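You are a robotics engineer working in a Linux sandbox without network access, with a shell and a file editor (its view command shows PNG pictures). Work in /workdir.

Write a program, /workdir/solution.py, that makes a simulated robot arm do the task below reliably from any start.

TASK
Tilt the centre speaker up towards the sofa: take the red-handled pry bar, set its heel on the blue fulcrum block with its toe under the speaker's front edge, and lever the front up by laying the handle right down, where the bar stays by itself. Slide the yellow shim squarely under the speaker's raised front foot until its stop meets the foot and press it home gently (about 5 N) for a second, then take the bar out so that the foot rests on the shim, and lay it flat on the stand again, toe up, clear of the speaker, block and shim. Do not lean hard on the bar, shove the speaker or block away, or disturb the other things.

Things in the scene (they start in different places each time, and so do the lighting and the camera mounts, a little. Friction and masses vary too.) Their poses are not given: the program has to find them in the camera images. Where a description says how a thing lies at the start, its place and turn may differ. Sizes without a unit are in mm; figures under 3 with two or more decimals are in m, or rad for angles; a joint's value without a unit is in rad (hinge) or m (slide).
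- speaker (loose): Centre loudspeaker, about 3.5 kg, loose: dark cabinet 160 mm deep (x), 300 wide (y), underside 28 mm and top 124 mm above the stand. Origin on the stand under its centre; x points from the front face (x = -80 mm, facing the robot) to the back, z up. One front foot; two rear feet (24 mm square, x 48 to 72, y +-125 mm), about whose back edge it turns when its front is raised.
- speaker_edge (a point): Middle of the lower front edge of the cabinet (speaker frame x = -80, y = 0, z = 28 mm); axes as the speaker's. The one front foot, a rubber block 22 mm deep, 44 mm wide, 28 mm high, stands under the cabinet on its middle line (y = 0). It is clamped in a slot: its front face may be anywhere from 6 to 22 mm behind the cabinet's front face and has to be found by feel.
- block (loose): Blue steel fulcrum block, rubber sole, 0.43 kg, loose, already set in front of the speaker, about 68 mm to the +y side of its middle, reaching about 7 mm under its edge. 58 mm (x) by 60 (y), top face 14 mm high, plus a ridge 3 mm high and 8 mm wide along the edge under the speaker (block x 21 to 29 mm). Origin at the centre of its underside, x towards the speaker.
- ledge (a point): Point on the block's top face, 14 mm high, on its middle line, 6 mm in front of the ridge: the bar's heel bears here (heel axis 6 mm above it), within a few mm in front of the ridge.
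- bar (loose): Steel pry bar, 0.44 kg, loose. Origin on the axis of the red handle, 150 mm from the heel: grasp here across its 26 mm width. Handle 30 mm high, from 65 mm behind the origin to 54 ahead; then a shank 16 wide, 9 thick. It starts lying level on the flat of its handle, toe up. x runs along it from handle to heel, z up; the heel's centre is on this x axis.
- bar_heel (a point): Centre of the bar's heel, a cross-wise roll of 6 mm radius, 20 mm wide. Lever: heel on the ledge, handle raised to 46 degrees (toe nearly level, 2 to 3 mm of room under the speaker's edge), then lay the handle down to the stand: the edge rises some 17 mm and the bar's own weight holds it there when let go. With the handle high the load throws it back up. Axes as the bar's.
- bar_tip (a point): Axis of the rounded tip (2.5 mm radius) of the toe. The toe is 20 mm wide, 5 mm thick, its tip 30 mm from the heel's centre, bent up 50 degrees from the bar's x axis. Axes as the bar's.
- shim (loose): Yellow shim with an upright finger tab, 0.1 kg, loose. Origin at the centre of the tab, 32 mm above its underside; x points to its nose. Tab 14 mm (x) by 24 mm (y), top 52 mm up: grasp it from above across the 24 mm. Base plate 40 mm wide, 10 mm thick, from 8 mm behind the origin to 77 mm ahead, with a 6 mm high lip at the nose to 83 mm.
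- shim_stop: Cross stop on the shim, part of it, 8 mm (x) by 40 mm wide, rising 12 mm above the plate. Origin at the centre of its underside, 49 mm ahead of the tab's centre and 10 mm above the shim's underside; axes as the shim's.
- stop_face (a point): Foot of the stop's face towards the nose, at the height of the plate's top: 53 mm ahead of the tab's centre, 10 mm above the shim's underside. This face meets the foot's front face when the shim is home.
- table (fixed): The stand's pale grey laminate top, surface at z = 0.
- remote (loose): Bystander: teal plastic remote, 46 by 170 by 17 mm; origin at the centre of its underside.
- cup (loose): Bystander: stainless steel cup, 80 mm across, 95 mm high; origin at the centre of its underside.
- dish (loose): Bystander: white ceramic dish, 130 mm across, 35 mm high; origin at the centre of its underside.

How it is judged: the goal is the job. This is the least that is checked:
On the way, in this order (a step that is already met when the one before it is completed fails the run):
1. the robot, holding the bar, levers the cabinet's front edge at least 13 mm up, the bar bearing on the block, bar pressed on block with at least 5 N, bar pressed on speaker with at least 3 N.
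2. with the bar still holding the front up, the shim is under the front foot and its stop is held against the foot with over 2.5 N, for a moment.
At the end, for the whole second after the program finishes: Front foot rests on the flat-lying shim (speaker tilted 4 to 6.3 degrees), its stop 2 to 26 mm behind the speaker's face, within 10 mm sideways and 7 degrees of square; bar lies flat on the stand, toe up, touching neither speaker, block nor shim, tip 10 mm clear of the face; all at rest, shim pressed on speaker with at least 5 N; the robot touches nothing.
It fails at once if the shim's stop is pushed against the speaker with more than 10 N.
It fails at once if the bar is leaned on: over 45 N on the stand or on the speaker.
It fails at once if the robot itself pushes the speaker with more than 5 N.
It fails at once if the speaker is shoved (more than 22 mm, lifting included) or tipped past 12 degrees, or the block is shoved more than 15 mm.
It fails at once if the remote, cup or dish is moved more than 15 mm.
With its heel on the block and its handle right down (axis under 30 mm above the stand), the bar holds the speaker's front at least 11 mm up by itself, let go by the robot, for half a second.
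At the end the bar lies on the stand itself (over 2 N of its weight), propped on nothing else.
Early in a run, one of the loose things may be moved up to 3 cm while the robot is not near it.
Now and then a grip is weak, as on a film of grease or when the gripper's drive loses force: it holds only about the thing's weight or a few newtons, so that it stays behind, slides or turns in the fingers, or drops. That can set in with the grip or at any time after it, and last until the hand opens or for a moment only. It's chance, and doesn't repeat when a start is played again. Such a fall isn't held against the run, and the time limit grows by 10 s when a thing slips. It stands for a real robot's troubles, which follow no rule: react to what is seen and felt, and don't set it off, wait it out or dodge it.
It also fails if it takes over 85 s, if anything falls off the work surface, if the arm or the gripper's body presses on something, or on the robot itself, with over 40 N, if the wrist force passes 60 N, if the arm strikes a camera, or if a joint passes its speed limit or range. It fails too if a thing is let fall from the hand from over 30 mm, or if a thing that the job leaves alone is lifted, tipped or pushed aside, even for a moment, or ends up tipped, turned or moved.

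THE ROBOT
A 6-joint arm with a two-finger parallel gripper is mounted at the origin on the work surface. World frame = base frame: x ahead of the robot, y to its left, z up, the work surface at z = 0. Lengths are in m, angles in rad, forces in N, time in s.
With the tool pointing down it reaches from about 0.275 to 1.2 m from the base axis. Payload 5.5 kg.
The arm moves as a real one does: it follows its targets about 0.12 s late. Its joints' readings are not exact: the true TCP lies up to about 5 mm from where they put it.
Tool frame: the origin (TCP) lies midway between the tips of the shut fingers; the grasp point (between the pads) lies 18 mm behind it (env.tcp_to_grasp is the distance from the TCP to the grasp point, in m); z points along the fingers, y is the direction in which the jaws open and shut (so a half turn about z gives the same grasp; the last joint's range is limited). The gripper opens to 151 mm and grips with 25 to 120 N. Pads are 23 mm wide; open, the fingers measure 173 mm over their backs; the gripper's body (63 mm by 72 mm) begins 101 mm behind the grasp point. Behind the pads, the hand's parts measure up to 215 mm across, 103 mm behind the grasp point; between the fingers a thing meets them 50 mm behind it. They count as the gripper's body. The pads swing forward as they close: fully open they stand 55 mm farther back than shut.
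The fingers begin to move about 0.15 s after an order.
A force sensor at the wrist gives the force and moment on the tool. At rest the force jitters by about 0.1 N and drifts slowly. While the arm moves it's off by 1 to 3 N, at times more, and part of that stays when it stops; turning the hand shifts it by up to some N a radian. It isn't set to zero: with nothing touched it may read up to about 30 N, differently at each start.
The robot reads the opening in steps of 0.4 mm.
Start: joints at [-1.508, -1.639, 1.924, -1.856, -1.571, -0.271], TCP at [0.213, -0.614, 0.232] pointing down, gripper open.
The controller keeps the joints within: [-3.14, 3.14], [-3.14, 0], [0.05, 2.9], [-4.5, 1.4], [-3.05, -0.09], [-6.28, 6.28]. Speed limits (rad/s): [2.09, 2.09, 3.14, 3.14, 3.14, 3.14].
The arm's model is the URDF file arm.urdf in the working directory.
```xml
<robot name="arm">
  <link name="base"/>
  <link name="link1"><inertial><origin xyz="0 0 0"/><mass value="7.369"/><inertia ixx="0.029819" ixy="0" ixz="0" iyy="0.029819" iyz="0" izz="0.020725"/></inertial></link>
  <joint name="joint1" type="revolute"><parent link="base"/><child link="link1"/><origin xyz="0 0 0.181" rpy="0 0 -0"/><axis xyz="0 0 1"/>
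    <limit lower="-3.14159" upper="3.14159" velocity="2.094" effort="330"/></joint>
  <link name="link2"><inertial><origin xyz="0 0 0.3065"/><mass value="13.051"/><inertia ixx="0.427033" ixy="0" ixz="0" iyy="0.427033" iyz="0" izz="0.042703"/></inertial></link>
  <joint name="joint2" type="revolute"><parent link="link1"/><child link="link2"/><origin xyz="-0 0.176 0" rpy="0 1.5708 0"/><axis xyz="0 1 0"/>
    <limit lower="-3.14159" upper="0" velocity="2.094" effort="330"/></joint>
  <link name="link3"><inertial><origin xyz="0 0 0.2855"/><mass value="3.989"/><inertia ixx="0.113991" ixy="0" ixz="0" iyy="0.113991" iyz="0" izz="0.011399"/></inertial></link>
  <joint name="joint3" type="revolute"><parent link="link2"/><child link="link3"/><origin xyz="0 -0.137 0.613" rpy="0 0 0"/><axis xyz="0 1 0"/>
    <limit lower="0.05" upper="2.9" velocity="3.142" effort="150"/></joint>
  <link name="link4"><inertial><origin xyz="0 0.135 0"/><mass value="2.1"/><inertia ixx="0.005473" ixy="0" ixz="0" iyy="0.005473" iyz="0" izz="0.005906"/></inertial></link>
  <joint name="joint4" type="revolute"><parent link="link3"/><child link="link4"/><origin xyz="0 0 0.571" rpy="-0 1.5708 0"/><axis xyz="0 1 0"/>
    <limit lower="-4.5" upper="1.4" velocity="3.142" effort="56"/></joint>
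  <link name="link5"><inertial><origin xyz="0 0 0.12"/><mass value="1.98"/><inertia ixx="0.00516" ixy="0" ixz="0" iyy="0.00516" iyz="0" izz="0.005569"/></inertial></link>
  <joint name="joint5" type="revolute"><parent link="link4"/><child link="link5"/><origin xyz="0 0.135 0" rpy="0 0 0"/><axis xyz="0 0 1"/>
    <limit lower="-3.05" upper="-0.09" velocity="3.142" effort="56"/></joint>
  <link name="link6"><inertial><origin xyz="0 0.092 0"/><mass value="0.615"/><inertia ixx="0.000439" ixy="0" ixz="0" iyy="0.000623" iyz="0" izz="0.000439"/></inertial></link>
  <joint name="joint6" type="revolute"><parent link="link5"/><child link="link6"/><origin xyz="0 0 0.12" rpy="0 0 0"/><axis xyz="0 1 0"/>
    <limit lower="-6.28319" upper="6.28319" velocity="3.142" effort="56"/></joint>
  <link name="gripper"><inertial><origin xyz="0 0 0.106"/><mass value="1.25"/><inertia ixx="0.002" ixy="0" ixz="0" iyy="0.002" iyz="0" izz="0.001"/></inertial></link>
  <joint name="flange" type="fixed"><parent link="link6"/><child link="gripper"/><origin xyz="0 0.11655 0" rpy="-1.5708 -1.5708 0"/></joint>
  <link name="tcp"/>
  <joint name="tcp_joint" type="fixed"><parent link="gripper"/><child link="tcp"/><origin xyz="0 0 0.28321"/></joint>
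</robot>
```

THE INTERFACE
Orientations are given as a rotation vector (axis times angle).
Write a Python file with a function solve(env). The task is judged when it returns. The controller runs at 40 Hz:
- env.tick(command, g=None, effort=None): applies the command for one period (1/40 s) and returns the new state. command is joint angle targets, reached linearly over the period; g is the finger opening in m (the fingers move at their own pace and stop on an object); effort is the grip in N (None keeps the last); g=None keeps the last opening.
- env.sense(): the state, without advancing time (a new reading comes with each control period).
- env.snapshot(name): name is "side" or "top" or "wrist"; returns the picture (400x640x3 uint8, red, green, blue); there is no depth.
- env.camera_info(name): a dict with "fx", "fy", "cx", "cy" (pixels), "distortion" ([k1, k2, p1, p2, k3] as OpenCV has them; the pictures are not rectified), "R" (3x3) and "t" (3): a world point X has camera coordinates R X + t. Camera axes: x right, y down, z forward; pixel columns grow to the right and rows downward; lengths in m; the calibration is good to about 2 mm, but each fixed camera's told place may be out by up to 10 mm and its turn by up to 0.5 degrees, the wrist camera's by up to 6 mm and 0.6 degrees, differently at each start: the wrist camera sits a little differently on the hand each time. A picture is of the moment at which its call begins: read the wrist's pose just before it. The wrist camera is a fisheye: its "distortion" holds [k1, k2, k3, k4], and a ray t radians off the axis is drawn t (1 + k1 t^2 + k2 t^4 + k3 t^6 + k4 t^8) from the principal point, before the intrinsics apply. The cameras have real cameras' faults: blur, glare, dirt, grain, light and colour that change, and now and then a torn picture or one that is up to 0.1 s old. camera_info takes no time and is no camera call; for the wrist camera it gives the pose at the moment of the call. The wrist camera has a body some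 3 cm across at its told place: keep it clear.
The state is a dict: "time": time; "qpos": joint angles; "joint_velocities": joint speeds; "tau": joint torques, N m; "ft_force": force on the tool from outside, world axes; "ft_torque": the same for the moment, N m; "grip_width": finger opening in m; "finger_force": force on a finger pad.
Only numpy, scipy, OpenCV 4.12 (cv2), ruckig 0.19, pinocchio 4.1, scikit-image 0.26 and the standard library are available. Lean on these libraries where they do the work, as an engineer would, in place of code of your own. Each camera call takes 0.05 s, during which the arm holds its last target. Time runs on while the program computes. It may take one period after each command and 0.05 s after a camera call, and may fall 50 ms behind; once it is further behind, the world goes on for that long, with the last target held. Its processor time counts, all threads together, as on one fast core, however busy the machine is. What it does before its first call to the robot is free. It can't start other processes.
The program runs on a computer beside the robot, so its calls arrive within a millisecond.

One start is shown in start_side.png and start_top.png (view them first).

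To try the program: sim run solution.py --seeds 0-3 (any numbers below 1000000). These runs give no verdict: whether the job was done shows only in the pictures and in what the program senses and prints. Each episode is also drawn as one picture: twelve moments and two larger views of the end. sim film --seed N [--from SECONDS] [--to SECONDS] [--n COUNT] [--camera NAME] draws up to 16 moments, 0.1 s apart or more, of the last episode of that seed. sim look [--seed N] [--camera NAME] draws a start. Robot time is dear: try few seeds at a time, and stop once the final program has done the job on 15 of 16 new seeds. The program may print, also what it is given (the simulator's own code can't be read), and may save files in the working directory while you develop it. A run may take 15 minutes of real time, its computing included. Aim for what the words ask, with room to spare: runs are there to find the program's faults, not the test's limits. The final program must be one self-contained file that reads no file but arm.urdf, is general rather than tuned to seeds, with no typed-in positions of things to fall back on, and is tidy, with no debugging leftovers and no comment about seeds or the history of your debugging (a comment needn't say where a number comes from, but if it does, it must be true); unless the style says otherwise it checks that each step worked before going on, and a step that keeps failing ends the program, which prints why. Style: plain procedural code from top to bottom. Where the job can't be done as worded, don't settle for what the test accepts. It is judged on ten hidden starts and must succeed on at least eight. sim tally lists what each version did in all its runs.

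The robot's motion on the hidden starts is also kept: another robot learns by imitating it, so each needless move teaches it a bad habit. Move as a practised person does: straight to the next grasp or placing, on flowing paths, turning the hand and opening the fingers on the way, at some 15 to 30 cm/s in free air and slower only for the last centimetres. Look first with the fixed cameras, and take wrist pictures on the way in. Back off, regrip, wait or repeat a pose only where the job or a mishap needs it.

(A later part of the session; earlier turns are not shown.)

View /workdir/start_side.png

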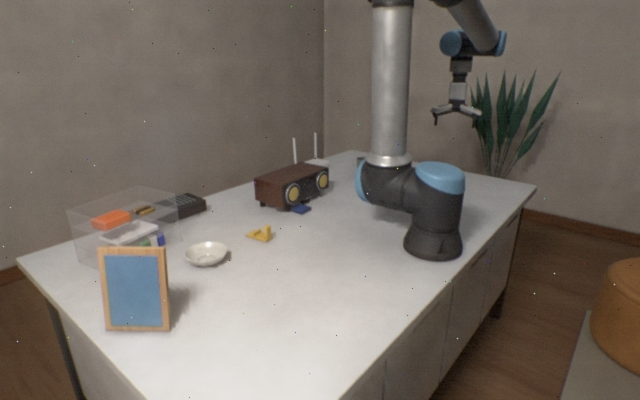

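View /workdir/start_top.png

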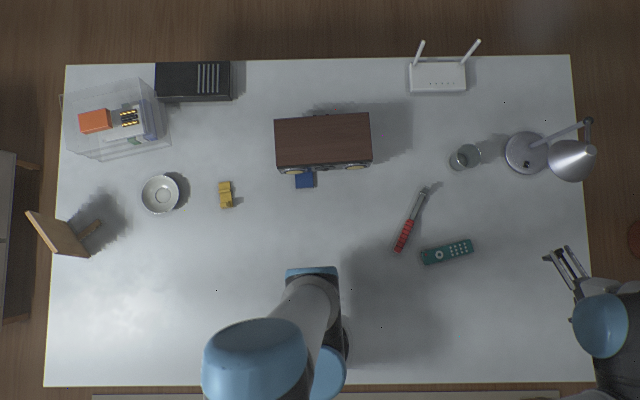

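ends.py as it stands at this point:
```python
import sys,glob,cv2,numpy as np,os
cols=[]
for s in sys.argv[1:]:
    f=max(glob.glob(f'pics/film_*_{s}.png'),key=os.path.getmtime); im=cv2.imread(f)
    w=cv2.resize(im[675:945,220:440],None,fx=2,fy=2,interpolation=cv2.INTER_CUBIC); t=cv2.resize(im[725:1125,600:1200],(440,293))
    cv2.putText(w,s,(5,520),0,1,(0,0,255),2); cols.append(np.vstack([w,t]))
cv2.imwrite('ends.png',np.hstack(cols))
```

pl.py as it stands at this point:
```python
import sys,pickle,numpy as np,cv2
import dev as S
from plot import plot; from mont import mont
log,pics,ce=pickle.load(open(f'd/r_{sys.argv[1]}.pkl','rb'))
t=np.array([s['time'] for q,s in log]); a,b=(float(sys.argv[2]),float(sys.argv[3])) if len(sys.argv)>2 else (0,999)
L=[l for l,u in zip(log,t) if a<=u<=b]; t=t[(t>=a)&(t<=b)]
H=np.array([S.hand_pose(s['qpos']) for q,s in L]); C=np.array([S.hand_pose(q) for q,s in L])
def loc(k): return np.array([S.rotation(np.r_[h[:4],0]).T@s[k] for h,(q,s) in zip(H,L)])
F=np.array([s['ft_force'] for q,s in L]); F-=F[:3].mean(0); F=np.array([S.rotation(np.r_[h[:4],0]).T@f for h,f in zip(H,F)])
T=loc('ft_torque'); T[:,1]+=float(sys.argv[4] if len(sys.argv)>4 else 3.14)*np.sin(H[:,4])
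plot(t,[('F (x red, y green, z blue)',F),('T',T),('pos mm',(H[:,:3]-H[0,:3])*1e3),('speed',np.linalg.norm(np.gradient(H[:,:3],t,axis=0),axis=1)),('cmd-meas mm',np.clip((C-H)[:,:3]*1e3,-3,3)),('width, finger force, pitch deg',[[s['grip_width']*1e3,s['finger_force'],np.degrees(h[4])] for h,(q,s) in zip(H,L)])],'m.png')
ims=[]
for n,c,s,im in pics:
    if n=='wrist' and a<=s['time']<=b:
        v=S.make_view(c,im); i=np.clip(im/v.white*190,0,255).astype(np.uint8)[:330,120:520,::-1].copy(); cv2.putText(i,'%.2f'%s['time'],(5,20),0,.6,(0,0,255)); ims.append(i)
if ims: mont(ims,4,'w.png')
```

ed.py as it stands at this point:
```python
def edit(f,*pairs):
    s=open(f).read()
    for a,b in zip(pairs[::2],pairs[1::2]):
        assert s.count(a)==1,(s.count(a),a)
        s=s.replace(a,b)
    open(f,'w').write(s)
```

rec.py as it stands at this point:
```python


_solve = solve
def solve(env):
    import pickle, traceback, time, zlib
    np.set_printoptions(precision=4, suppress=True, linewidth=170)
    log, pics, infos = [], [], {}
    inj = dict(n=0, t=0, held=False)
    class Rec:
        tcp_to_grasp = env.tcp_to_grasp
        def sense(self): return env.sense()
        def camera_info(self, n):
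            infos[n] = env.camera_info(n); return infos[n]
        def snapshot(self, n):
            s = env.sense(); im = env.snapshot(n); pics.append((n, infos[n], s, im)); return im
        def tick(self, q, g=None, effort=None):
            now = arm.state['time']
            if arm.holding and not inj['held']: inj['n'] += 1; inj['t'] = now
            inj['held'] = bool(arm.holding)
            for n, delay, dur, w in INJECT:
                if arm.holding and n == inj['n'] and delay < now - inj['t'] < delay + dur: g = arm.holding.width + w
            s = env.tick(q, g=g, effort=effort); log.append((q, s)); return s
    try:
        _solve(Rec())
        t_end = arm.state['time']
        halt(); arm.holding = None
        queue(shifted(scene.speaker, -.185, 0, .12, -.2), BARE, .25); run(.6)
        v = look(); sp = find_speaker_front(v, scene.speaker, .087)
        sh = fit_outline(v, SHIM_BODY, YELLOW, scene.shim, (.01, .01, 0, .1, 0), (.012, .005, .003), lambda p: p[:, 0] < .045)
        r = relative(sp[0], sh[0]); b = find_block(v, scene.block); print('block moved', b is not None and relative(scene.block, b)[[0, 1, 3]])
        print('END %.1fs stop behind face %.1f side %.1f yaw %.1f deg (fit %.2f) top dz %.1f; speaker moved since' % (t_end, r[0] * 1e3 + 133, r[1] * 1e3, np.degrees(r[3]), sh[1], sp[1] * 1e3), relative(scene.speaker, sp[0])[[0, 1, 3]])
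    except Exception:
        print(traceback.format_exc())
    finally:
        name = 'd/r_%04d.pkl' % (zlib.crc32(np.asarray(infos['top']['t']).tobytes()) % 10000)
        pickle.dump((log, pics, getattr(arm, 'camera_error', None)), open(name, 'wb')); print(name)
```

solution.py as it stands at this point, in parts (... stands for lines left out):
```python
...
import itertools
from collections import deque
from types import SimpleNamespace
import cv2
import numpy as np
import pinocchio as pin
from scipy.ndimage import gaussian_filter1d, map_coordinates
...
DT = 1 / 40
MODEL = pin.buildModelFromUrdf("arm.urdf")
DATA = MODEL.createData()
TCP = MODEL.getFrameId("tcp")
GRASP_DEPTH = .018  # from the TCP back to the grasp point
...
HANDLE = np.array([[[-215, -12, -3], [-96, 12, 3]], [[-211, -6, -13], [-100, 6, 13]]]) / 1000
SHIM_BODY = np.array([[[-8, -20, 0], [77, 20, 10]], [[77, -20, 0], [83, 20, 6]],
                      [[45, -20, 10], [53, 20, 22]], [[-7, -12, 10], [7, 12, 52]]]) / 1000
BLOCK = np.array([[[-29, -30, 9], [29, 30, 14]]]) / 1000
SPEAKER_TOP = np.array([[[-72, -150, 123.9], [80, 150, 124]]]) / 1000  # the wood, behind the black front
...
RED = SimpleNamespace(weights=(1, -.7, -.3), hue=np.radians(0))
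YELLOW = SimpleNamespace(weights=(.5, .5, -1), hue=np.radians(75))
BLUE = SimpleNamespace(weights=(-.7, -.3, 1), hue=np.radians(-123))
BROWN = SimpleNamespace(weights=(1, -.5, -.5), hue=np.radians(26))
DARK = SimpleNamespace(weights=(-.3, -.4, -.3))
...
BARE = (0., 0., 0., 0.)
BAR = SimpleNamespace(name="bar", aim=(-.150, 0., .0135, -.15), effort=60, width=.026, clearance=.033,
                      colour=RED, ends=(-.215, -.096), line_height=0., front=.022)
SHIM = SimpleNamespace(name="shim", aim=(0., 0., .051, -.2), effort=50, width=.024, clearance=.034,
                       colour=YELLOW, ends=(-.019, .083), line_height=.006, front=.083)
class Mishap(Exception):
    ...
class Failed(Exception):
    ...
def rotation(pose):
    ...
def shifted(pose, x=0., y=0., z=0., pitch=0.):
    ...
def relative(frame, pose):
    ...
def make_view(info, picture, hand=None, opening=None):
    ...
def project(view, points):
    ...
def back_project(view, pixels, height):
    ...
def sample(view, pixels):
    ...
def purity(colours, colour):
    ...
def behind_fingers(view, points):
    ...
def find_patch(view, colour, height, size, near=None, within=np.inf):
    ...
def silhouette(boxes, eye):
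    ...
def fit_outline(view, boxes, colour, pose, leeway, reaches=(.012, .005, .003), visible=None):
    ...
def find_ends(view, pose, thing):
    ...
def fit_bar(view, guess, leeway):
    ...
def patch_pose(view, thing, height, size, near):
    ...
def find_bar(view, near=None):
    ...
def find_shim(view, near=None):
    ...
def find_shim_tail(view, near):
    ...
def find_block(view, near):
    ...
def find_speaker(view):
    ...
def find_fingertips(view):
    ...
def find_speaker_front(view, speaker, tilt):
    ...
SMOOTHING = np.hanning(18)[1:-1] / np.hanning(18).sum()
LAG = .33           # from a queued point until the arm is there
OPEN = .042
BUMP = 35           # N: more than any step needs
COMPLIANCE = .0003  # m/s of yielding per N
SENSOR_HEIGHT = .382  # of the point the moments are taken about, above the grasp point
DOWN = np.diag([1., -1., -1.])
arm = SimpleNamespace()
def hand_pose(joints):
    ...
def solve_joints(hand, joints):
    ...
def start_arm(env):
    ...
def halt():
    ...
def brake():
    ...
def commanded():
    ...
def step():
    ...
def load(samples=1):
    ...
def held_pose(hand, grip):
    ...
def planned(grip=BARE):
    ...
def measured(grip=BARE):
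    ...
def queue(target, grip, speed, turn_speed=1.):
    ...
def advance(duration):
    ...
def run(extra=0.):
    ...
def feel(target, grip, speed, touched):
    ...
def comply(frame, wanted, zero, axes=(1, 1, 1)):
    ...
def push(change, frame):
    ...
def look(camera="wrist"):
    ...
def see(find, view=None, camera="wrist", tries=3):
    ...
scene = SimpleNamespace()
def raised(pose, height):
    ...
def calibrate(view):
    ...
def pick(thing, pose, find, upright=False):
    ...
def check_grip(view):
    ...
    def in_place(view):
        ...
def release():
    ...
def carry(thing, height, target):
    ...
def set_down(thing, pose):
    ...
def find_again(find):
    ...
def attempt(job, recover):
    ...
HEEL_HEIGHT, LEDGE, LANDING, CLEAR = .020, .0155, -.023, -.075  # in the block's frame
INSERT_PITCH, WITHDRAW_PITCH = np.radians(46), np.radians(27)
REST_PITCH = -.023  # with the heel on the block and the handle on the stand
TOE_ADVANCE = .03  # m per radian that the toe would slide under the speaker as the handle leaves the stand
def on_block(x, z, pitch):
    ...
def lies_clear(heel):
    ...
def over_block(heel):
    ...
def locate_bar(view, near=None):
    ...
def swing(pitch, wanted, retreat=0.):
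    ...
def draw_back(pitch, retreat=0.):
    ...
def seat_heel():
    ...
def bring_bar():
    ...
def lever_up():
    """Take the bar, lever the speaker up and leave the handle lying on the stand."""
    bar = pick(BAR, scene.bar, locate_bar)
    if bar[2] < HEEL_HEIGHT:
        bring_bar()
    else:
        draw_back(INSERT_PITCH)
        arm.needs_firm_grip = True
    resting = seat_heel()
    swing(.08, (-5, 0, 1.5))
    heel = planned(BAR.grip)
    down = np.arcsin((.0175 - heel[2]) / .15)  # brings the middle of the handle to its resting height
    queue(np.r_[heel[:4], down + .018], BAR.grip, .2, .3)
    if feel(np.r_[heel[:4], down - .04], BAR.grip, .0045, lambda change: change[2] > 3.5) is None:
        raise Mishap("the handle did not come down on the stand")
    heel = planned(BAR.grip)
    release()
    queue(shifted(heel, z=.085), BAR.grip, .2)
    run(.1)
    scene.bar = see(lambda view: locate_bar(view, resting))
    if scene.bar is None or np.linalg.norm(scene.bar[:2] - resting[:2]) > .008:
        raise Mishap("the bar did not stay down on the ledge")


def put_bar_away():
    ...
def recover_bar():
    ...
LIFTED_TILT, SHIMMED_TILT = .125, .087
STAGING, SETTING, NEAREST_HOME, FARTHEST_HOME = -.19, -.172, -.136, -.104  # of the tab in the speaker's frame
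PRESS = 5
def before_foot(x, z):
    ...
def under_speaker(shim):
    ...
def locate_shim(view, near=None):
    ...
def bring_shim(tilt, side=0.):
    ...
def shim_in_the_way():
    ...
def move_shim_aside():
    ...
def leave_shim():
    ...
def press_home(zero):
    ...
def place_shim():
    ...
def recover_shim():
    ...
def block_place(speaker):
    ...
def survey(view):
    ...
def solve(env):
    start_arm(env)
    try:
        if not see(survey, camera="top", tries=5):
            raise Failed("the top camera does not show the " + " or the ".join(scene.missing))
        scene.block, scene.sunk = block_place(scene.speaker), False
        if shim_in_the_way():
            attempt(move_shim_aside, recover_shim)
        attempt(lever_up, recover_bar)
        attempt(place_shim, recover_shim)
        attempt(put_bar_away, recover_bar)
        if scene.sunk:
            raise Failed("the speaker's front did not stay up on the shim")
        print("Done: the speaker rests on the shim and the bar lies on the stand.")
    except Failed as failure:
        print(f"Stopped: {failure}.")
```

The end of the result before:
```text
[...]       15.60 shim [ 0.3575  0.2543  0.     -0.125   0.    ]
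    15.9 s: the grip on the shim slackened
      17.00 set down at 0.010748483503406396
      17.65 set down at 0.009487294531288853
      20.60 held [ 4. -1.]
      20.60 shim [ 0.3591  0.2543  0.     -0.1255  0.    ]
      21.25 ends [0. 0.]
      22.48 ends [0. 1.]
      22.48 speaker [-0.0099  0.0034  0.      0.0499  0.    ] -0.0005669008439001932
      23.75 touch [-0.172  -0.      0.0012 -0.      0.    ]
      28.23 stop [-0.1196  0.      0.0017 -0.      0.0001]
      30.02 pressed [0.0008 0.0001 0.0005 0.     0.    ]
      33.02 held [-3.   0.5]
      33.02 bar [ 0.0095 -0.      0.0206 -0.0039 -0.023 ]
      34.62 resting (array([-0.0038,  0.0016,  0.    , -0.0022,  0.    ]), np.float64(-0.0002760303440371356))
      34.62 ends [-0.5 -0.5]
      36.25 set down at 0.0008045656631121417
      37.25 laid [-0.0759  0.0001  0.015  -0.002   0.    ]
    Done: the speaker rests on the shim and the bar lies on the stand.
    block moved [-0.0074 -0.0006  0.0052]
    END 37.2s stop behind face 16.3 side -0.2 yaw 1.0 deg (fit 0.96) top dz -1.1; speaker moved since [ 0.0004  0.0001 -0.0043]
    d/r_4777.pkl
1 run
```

```bash
cd /workdir && sim run solution.py --seeds 404-407 | grep -v drawn | sed -E 's/\(forces smoothed.*limit\)//'; python3 ends.py 404 405 406 407; sim tally | grep "as it stands"
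```

View /workdir/ends.png

```text
seed 404: ran (37.23 s)
  peaks : {'wrist_N': 19.29, 'joint_speed': 0.45}
  printed:
    Done: the speaker rests on the shim and the bar lies on the stand.
seed 405: ran (34.8 s)
  peaks : {'wrist_N': 16.66, 'joint_speed': 0.4}
  printed:
    Done: the speaker rests on the shim and the bar lies on the stand.
seed 406: ran (34.9 s)
  peaks : {'wrist_N': 18.62, 'joint_speed': 0.6}
  printed:
    Done: the speaker rests on the shim and the bar lies on the stand.
seed 407: ran (55.6 s)
  peaks : {'wrist_N': 53.13, 'joint_speed': 0.37}
  printed:
    13.5 s: the hand bumped into something
    33.3 s: the grip on the shim slackened
    Done: the speaker rests on the shim and the bar lies on the stand.
4 run
version 22, solution.py as it stands: 8 runs, on seeds 400-407; peak wrist force 53 N, highest fall 0 mm, largest shift of a thing to be left alone 13 mm
```

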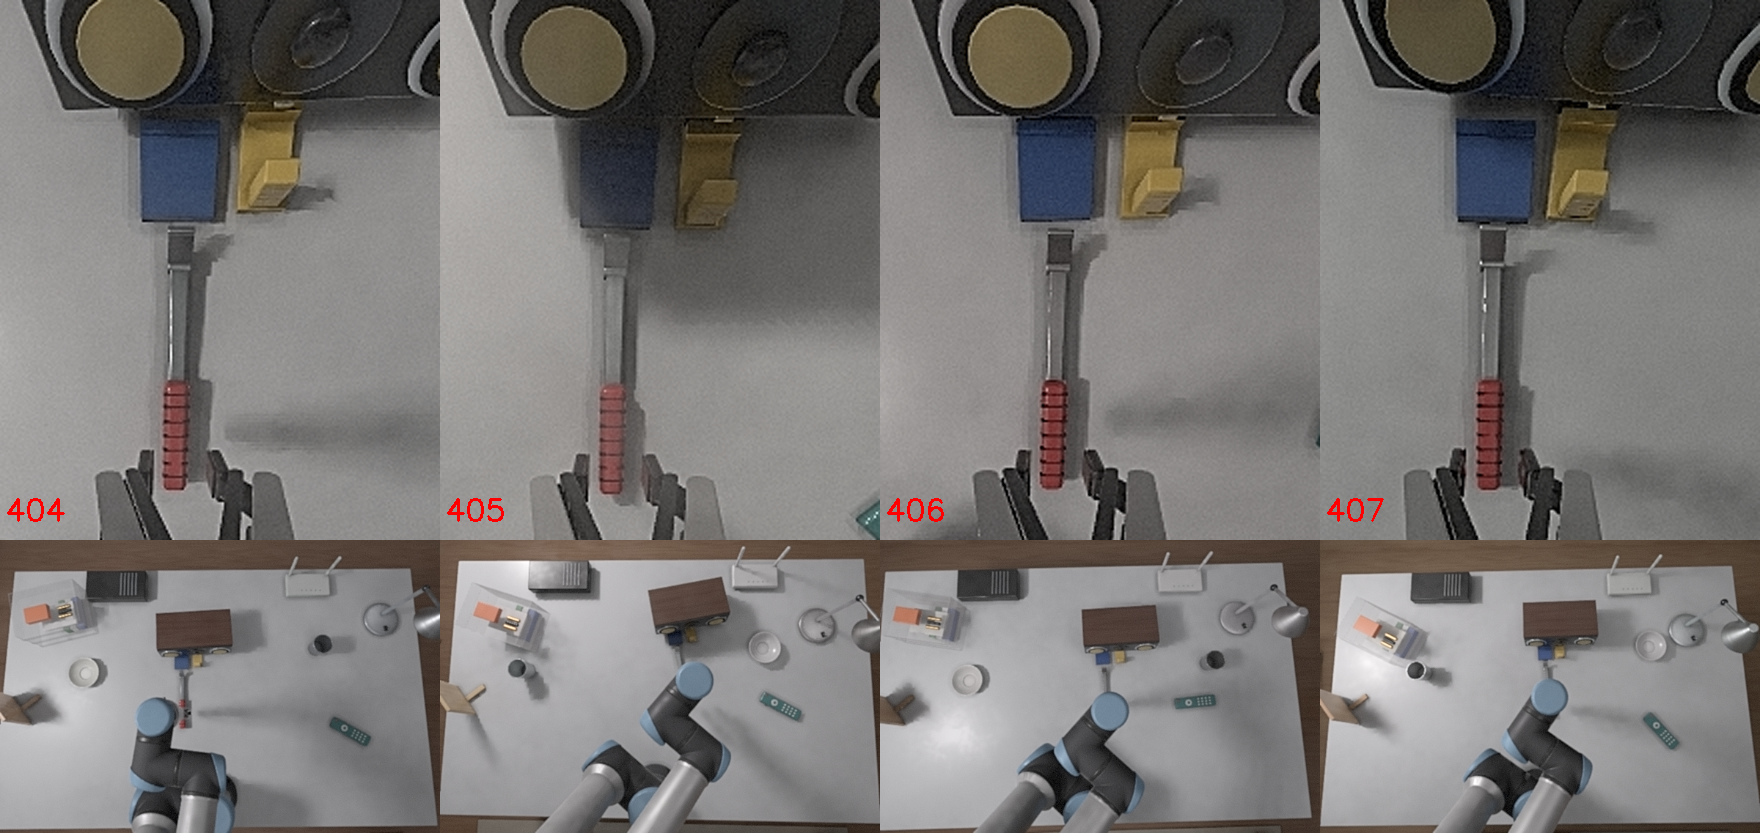

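```bash
cd /workdir && sim film --seed 407 --from 6 --to 13.5 --n 16 --camera wrist;  sim film --seed 407 --from 11.5 --to 14 --n 12 --camera side
```

```text
picture: /workdir/pics/part_7_407.png
picture: /workdir/pics/part_8_407.png
```

View /workdir/pics/part_7_407.png

View /workdir/pics/part_8_407.png

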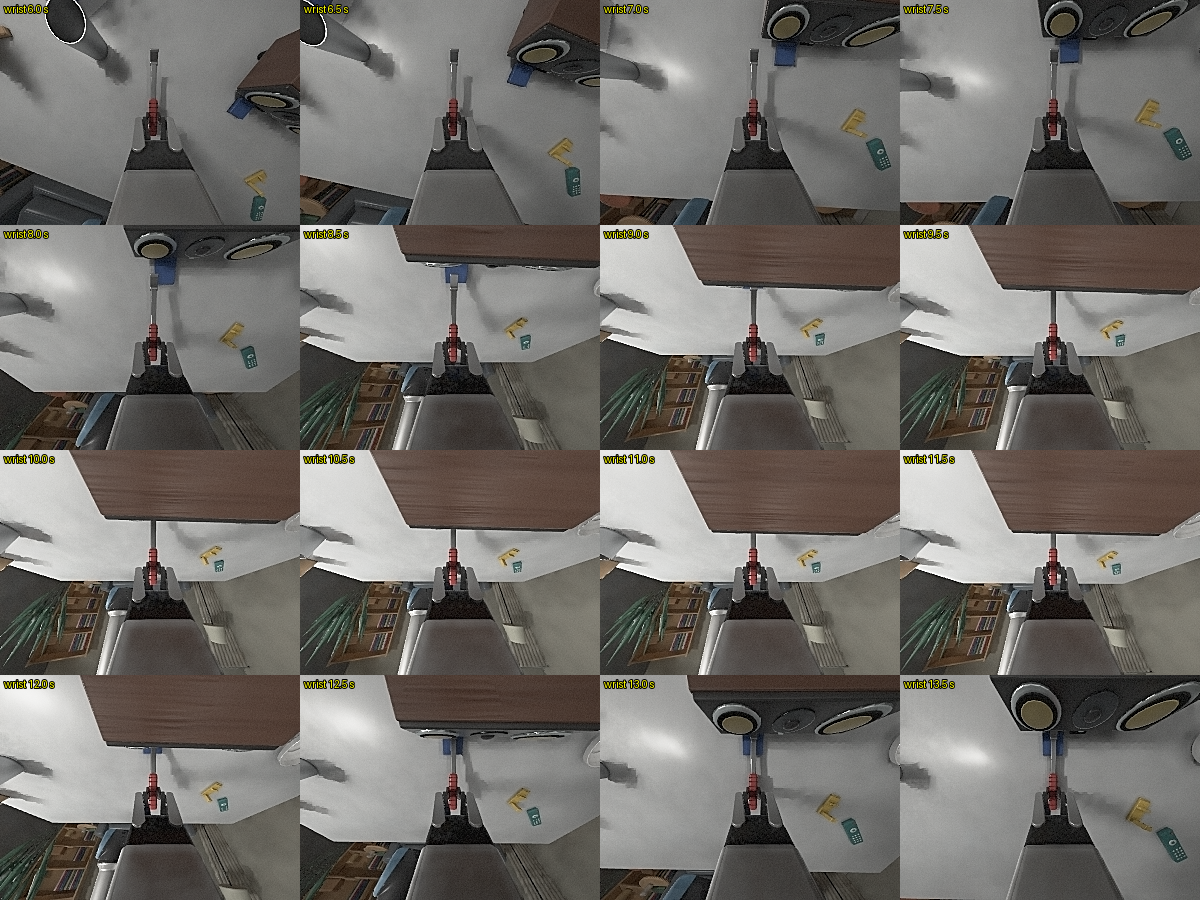

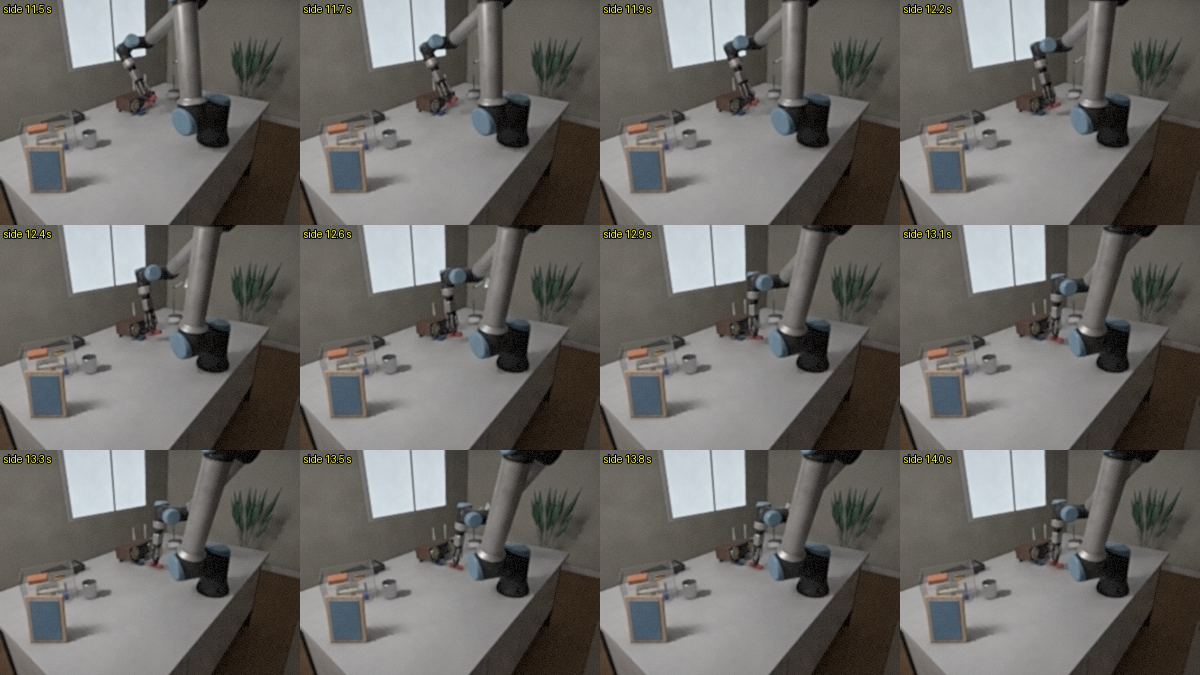

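```bash
cd /workdir && cat > short.sh <<'EOF'
(cat p1.py p2.py | sed 's/^        attempt(place_shim, recover_shim)/        return/'; echo "INJECT=${2:-[]}"; sed 's/^        halt(); arm.holding = None/        return/' rec.py) > dev.py; sim run dev.py --seeds $1 | grep -v drawn | cut -c1-160
EOF
bash short.sh 407
```

```text
seed 407: ran (16.2 s)
  peaks (forces smoothed over 0.04 s; joint_speed as a share of its limit): {'wrist_N': 17.37, 'joint_speed': 0.37}
  printed:
      5.10 held [-2.5  1. ]
      5.10 bar [0.5417 0.3628 0.015  0.6301 0.    ] cam [ 0.0034 -0.0005  0.0002]
      5.67 ends [0.5 0. ]
      7.30 ends [-0.5 -0.5]
      7.30 block [ 0.5942 -0.0361  0.      0.0366  0.    ] [-0.001   0.0012  0.      0.0365  0.    ]
      8.70 ends [-3.  -0.5]
      9.70 touch [-0.0232  0.0001  0.0212  0.0001  0.8032]
      11.35 ridge [0.01   0.0001 0.0218 0.0001 0.8032]
      14.07 down [ 0.0093 -0.0001  0.0209 -0.0004 -0.0235] -0.029958941649422324
      14.85 rests [ 0.0081  0.0006  0.02    0.0005 -0.023 ]
    d/r_1695.pkl
1 run
```

```bash
cd /workdir && python3 pl.py 1695 10.8 15 3.29
```

View /workdir/m.png

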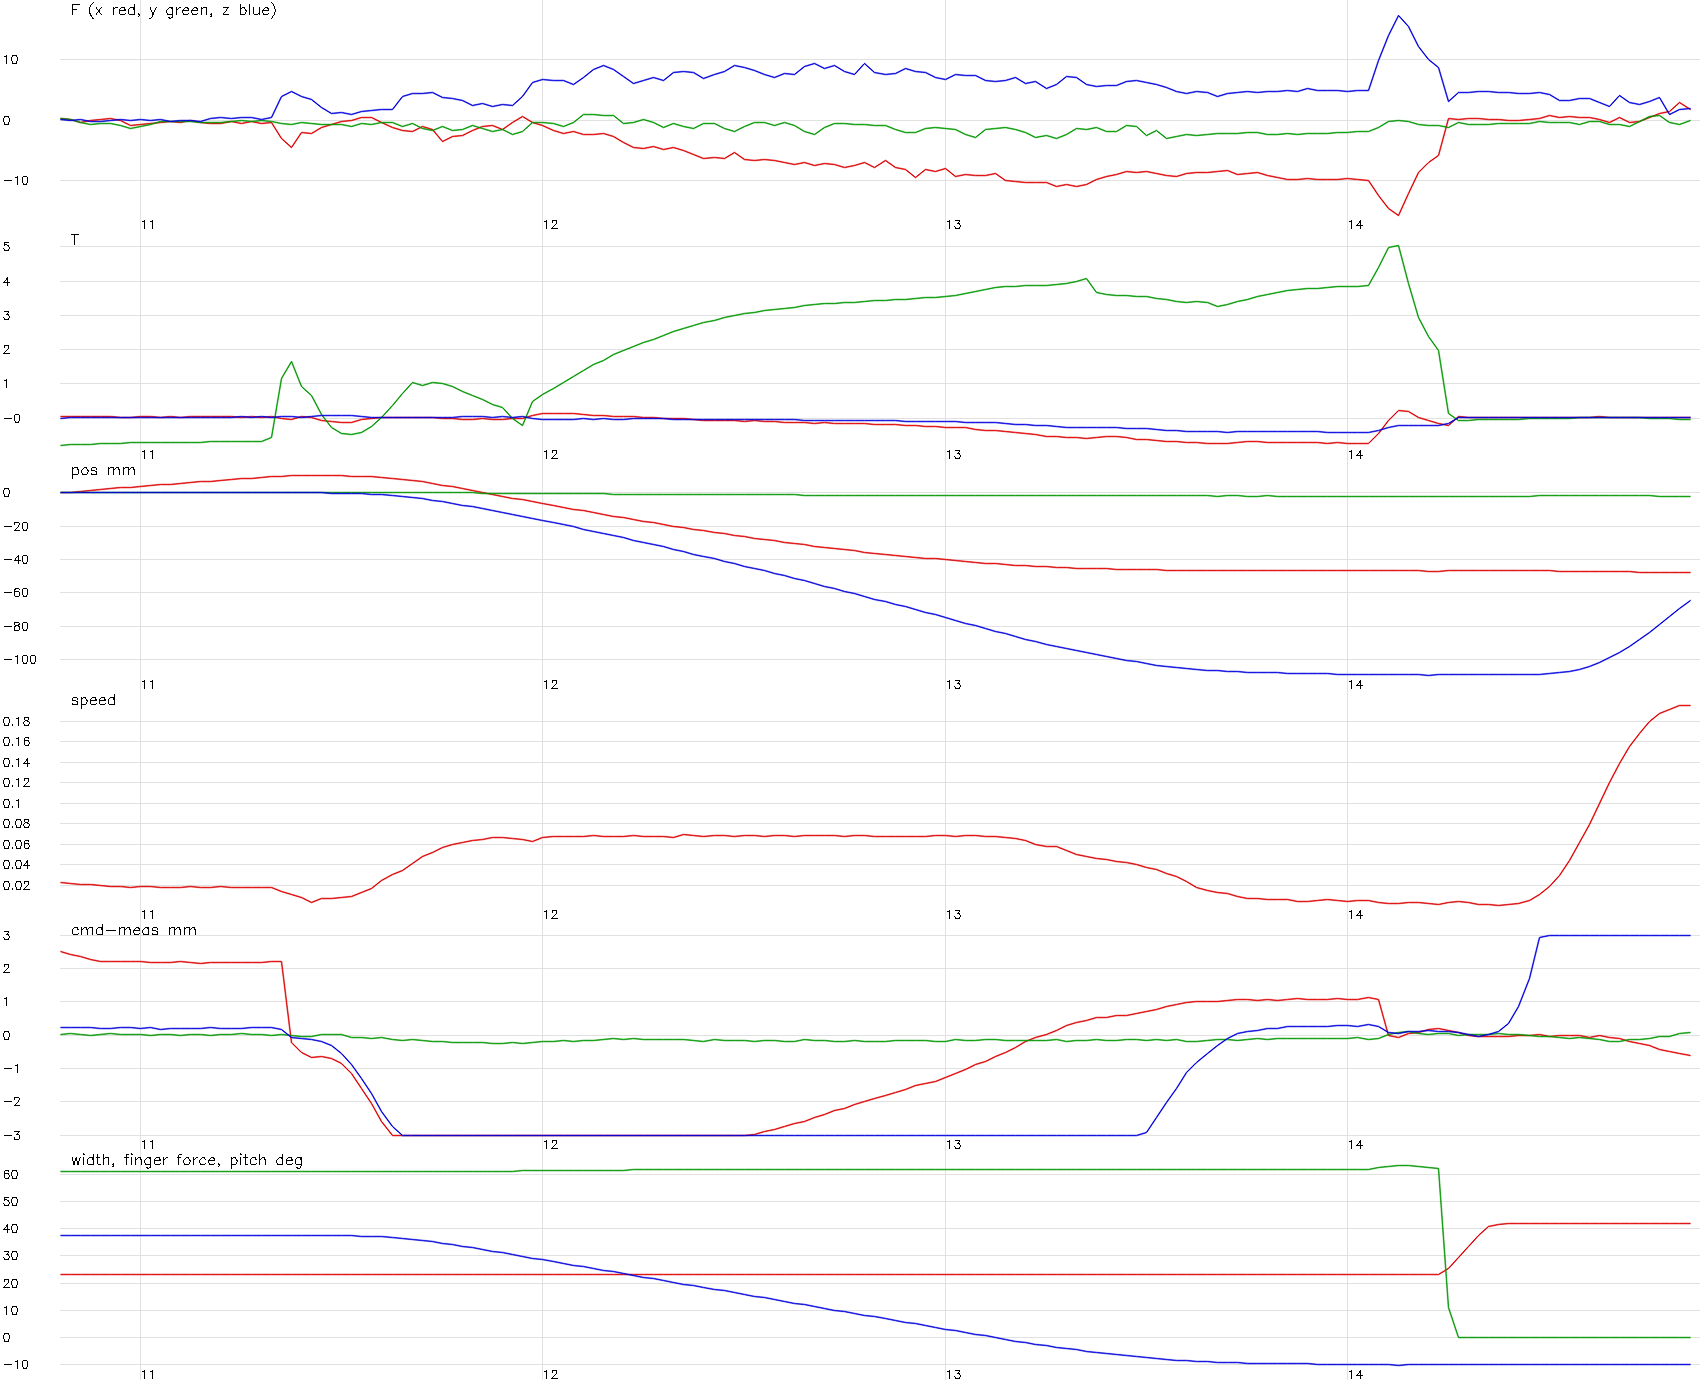

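```bash
cd /workdir && python3 - <<'EOF'
from ed import edit
edit('p2.py','swing(.08, (-5, 0, 1.5))','swing(.07, (-5, 0, 1.5))',
"    queue(np.r_[heel[:4], down + .018], BAR.grip, .2, .3)\n","    queue(np.r_[heel[:4], down + .016], BAR.grip, .013)  # slowly, as the bar may have slid down in the fingers\n",
"BAR.grip, .0045, lambda change: change[2] > 3.5)","BAR.grip, .0045, lambda change: change[2] > 2)")
EOF
bash short.sh 407 "[(1,6.3,0.2,0.0015)]"; python3 pl.py 1695 10.8 16 3.29
```

View /workdir/m.png

```text
seed 407: ran (24.35 s)
  peaks (forces smoothed over 0.04 s; joint_speed as a share of its limit): {'wrist_N': 17.85, 'joint_speed': 0.37}
  printed:
      5.10 held [-2.5  1. ]
      5.10 bar [0.5417 0.3628 0.015  0.6301 0.    ] cam [ 0.0034 -0.0005  0.0002]
      5.67 ends [1. 0.]
      7.30 ends [-0.5 -0.5]
      7.30 block [ 0.5942 -0.0361  0.      0.0369  0.    ] [-0.001   0.0012  0.      0.0368  0.    ]
      8.70 ends [-3.  -0.5]
      9.45 touch [-0.0232  0.0001  0.0249  0.0001  0.8031]
      11.32 ridge [0.014  0.0001 0.0255 0.0002 0.8033]
    11.9 s: the bar slipped out of the fingers
      15.00 held [-6.  0.]
      15.00 bar [ 0.6017 -0.0359  0.02    0.0278  0.6828] cam [ 0.0034 -0.0005  0.0002]
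      16.40 ends [1.5 0. ]
      17.40 touch [-0.0232  0.0001  0.0211  0.0001  0.8032]
      18.98 ridge [0.0086 0.0001 0.0219 0.0002 0.8034]
      22.23 down [ 0.0085  0.      0.0205 -0.0003 -0.0198] -0.02774849005287165
      23.00 rests [ 0.0076  0.0002  0.02   -0.0019 -0.023 ]
    d/r_1695.pkl
1 run
```

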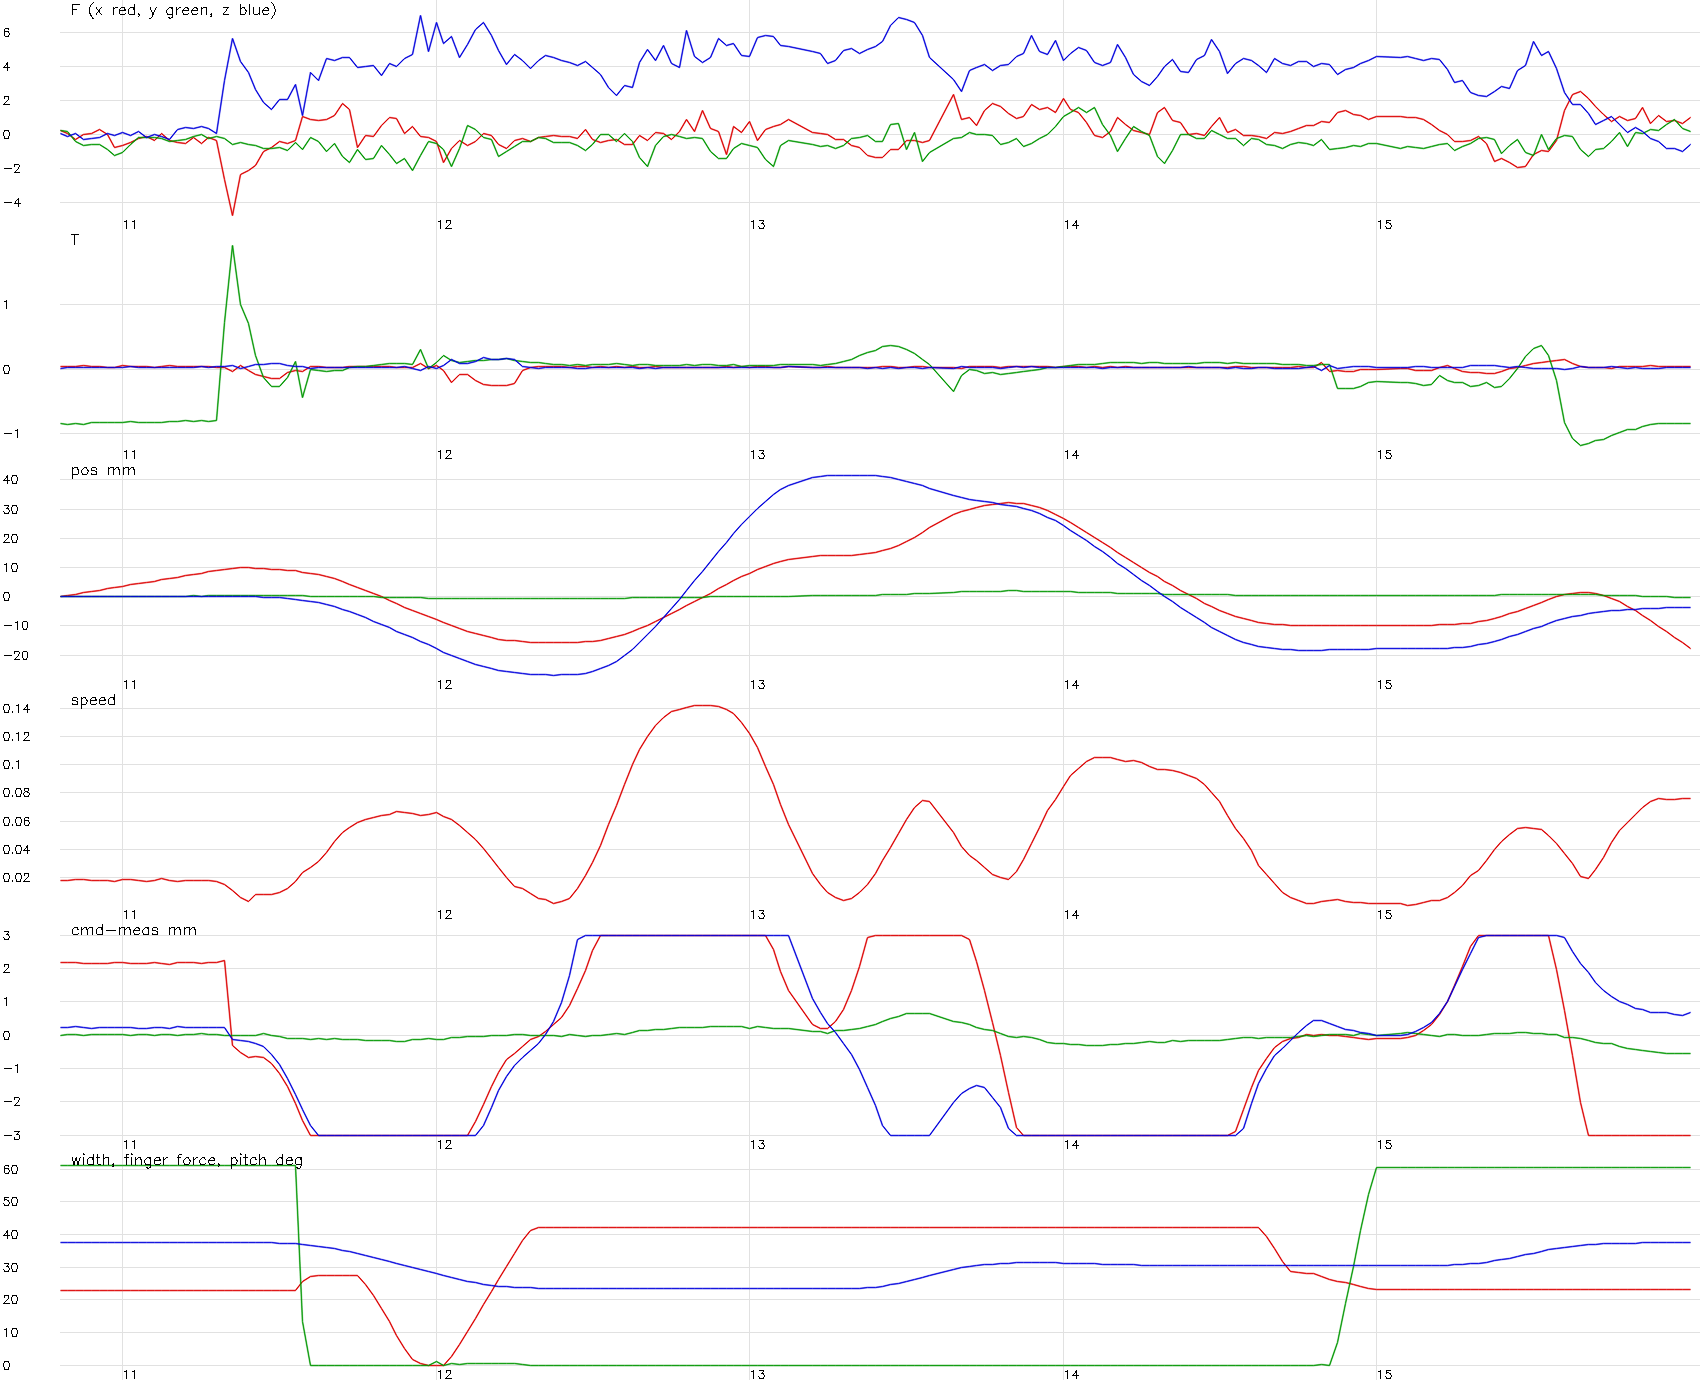

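```bash
cd /workdir && sed 's/^(cat p1.py p2.py | sed /(cat p1.py p2.py | sed "s#(.0175 - heel#(.0095 - heel#" | sed /' short.sh > short2.sh; bash short2.sh 407; python3 pl.py 1695 12.5 15 3.29
```

View /workdir/m.png

```text
seed 407: stopped at 85.00 s: out of time (85.0 s)
  peaks (forces smoothed over 0.04 s; joint_speed as a share of its limit): {'wrist_N': 38.26, 'joint_speed': 0.37}
  printed:
      5.10 held [-2.5  1. ]
      5.10 bar [0.5417 0.3628 0.015  0.6301 0.    ] cam [ 0.0034 -0.0005  0.0002]
      5.67 ends [0.5 0. ]
      7.30 ends [-0.5 -0.5]
      7.30 block [ 0.5942 -0.0361  0.      0.0366  0.    ] [-0.001   0.0012  0.      0.0365  0.    ]
      8.70 ends [-3.  -0.5]
      9.70 touch [-0.0232  0.0001  0.0212  0.0001  0.8032]
      11.35 ridge [0.01   0.0001 0.0218 0.0001 0.8032]
      14.45 down [ 0.0094 -0.0002  0.021  -0.0004 -0.025 ] -0.08348820025484632
    14.5 s: the hand bumped into something
      17.30 held [-5.5 -1.5]
      17.30 bar [ 0.6047 -0.0352  0.02    0.0357 -0.023 ] cam [ 0.0034 -0.0005  0.0002]
      20.30 ends [-2.  0.]
      21.25 touch [-0.0232  0.0001  0.0219  0.0001  0.8032]
      22.98 ridge [0.0113 0.0001 0.0225 0.0001 0.8033]
      26.10 down [ 0.0106 -0.      0.0218 -0.0003 -0.029 ] -0.08809970417585203
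    26.1 s: the hand bumped into something
      28.95 held [-5.  -1.5]
      28.95 bar [ 0.6061 -0.0355  0.02    0.0326 -0.023 ] cam [ 0.0034 -0.0005  0.0002]
      31.98 ends [-2.  0.]
      32.92 touch [-0.0232  0.0001  0.0219  0.0001  0.8032]
      34.70 ridge [0.0123 0.0001 0.0226 0.     0.8031]
      37.83 down [ 0.0115 -0.0003  0.0218 -0.0004 -0.0292] -0.08841279641282317
    37.9 s: the hand bumped into something
      40.67 held [-3.5  0. ]
      40.67 bar [ 0.606  -0.0356  0.02    0.0335 -0.023 ] cam [ 0.0034 -0.0005  0.0002]
      43.70 ends [-2.5 -0.5]
      44.65 touch [-0.0232  0.0001  0.0219  0.0001  0.8031]
      46.52 ridge [0.014  0.0001 0.0226 0.0001 0.8033]
      49.65 down [ 0.0132  0.      0.0217 -0.0003 -0.0285] -0.08734135962244674
    49.7 s: the hand bumped into something
      52.50 held [-6.5 -2.5]
      52.50 bar [ 0.6099 -0.0348  0.02    0.0353 -0.023 ] cam [ 0.0034 -0.0005  0.0002]
      55.55 ends [-2.  -0.5]
      56.52 touch [-0.0232  0.0001  0.0215  0.0001  0.8033]
      58.45 ridge [0.0149 0.0001 0.0222 0.     0.8032]
      61.52 down [ 0.0142 -0.0001  0.0213 -0.0004 -0.0259] -0.08553486706662554
    61.5 s: the hand bumped into something
      64.35 held [-3.5  0. ]
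      64.35 bar [ 0.6083 -0.0355  0.02    0.0324 -0.023 ] cam [ 0.0034 -0.0005  0.0002]
      67.40 ends [-2.5  0. ]
      68.35 touch [-0.0231  0.0001  0.0219  0.      0.8031]
      70.35 ridge [0.0162 0.0001 0.0225 0.0002 0.8033]
      73.47 down [ 0.0155 -0.0002  0.0217 -0.0002 -0.0289] -0.08797089371833783
    73.5 s: the hand bumped into something
      76.35 held [-3.5  0. ]
      76.35 bar [ 0.6098 -0.0345  0.02    0.0387 -0.023 ] cam [ 0.0034 -0.0005  0.0002]
      79.42 ends [-2.  -0.5]
      80.40 touch [-0.0232  0.0001  0.0215  0.0001  0.8033]
      82.47 ridge [0.0175 0.0001 0.0223 0.0001 0.8033]
    d/r_1695.pkl
1 run
```

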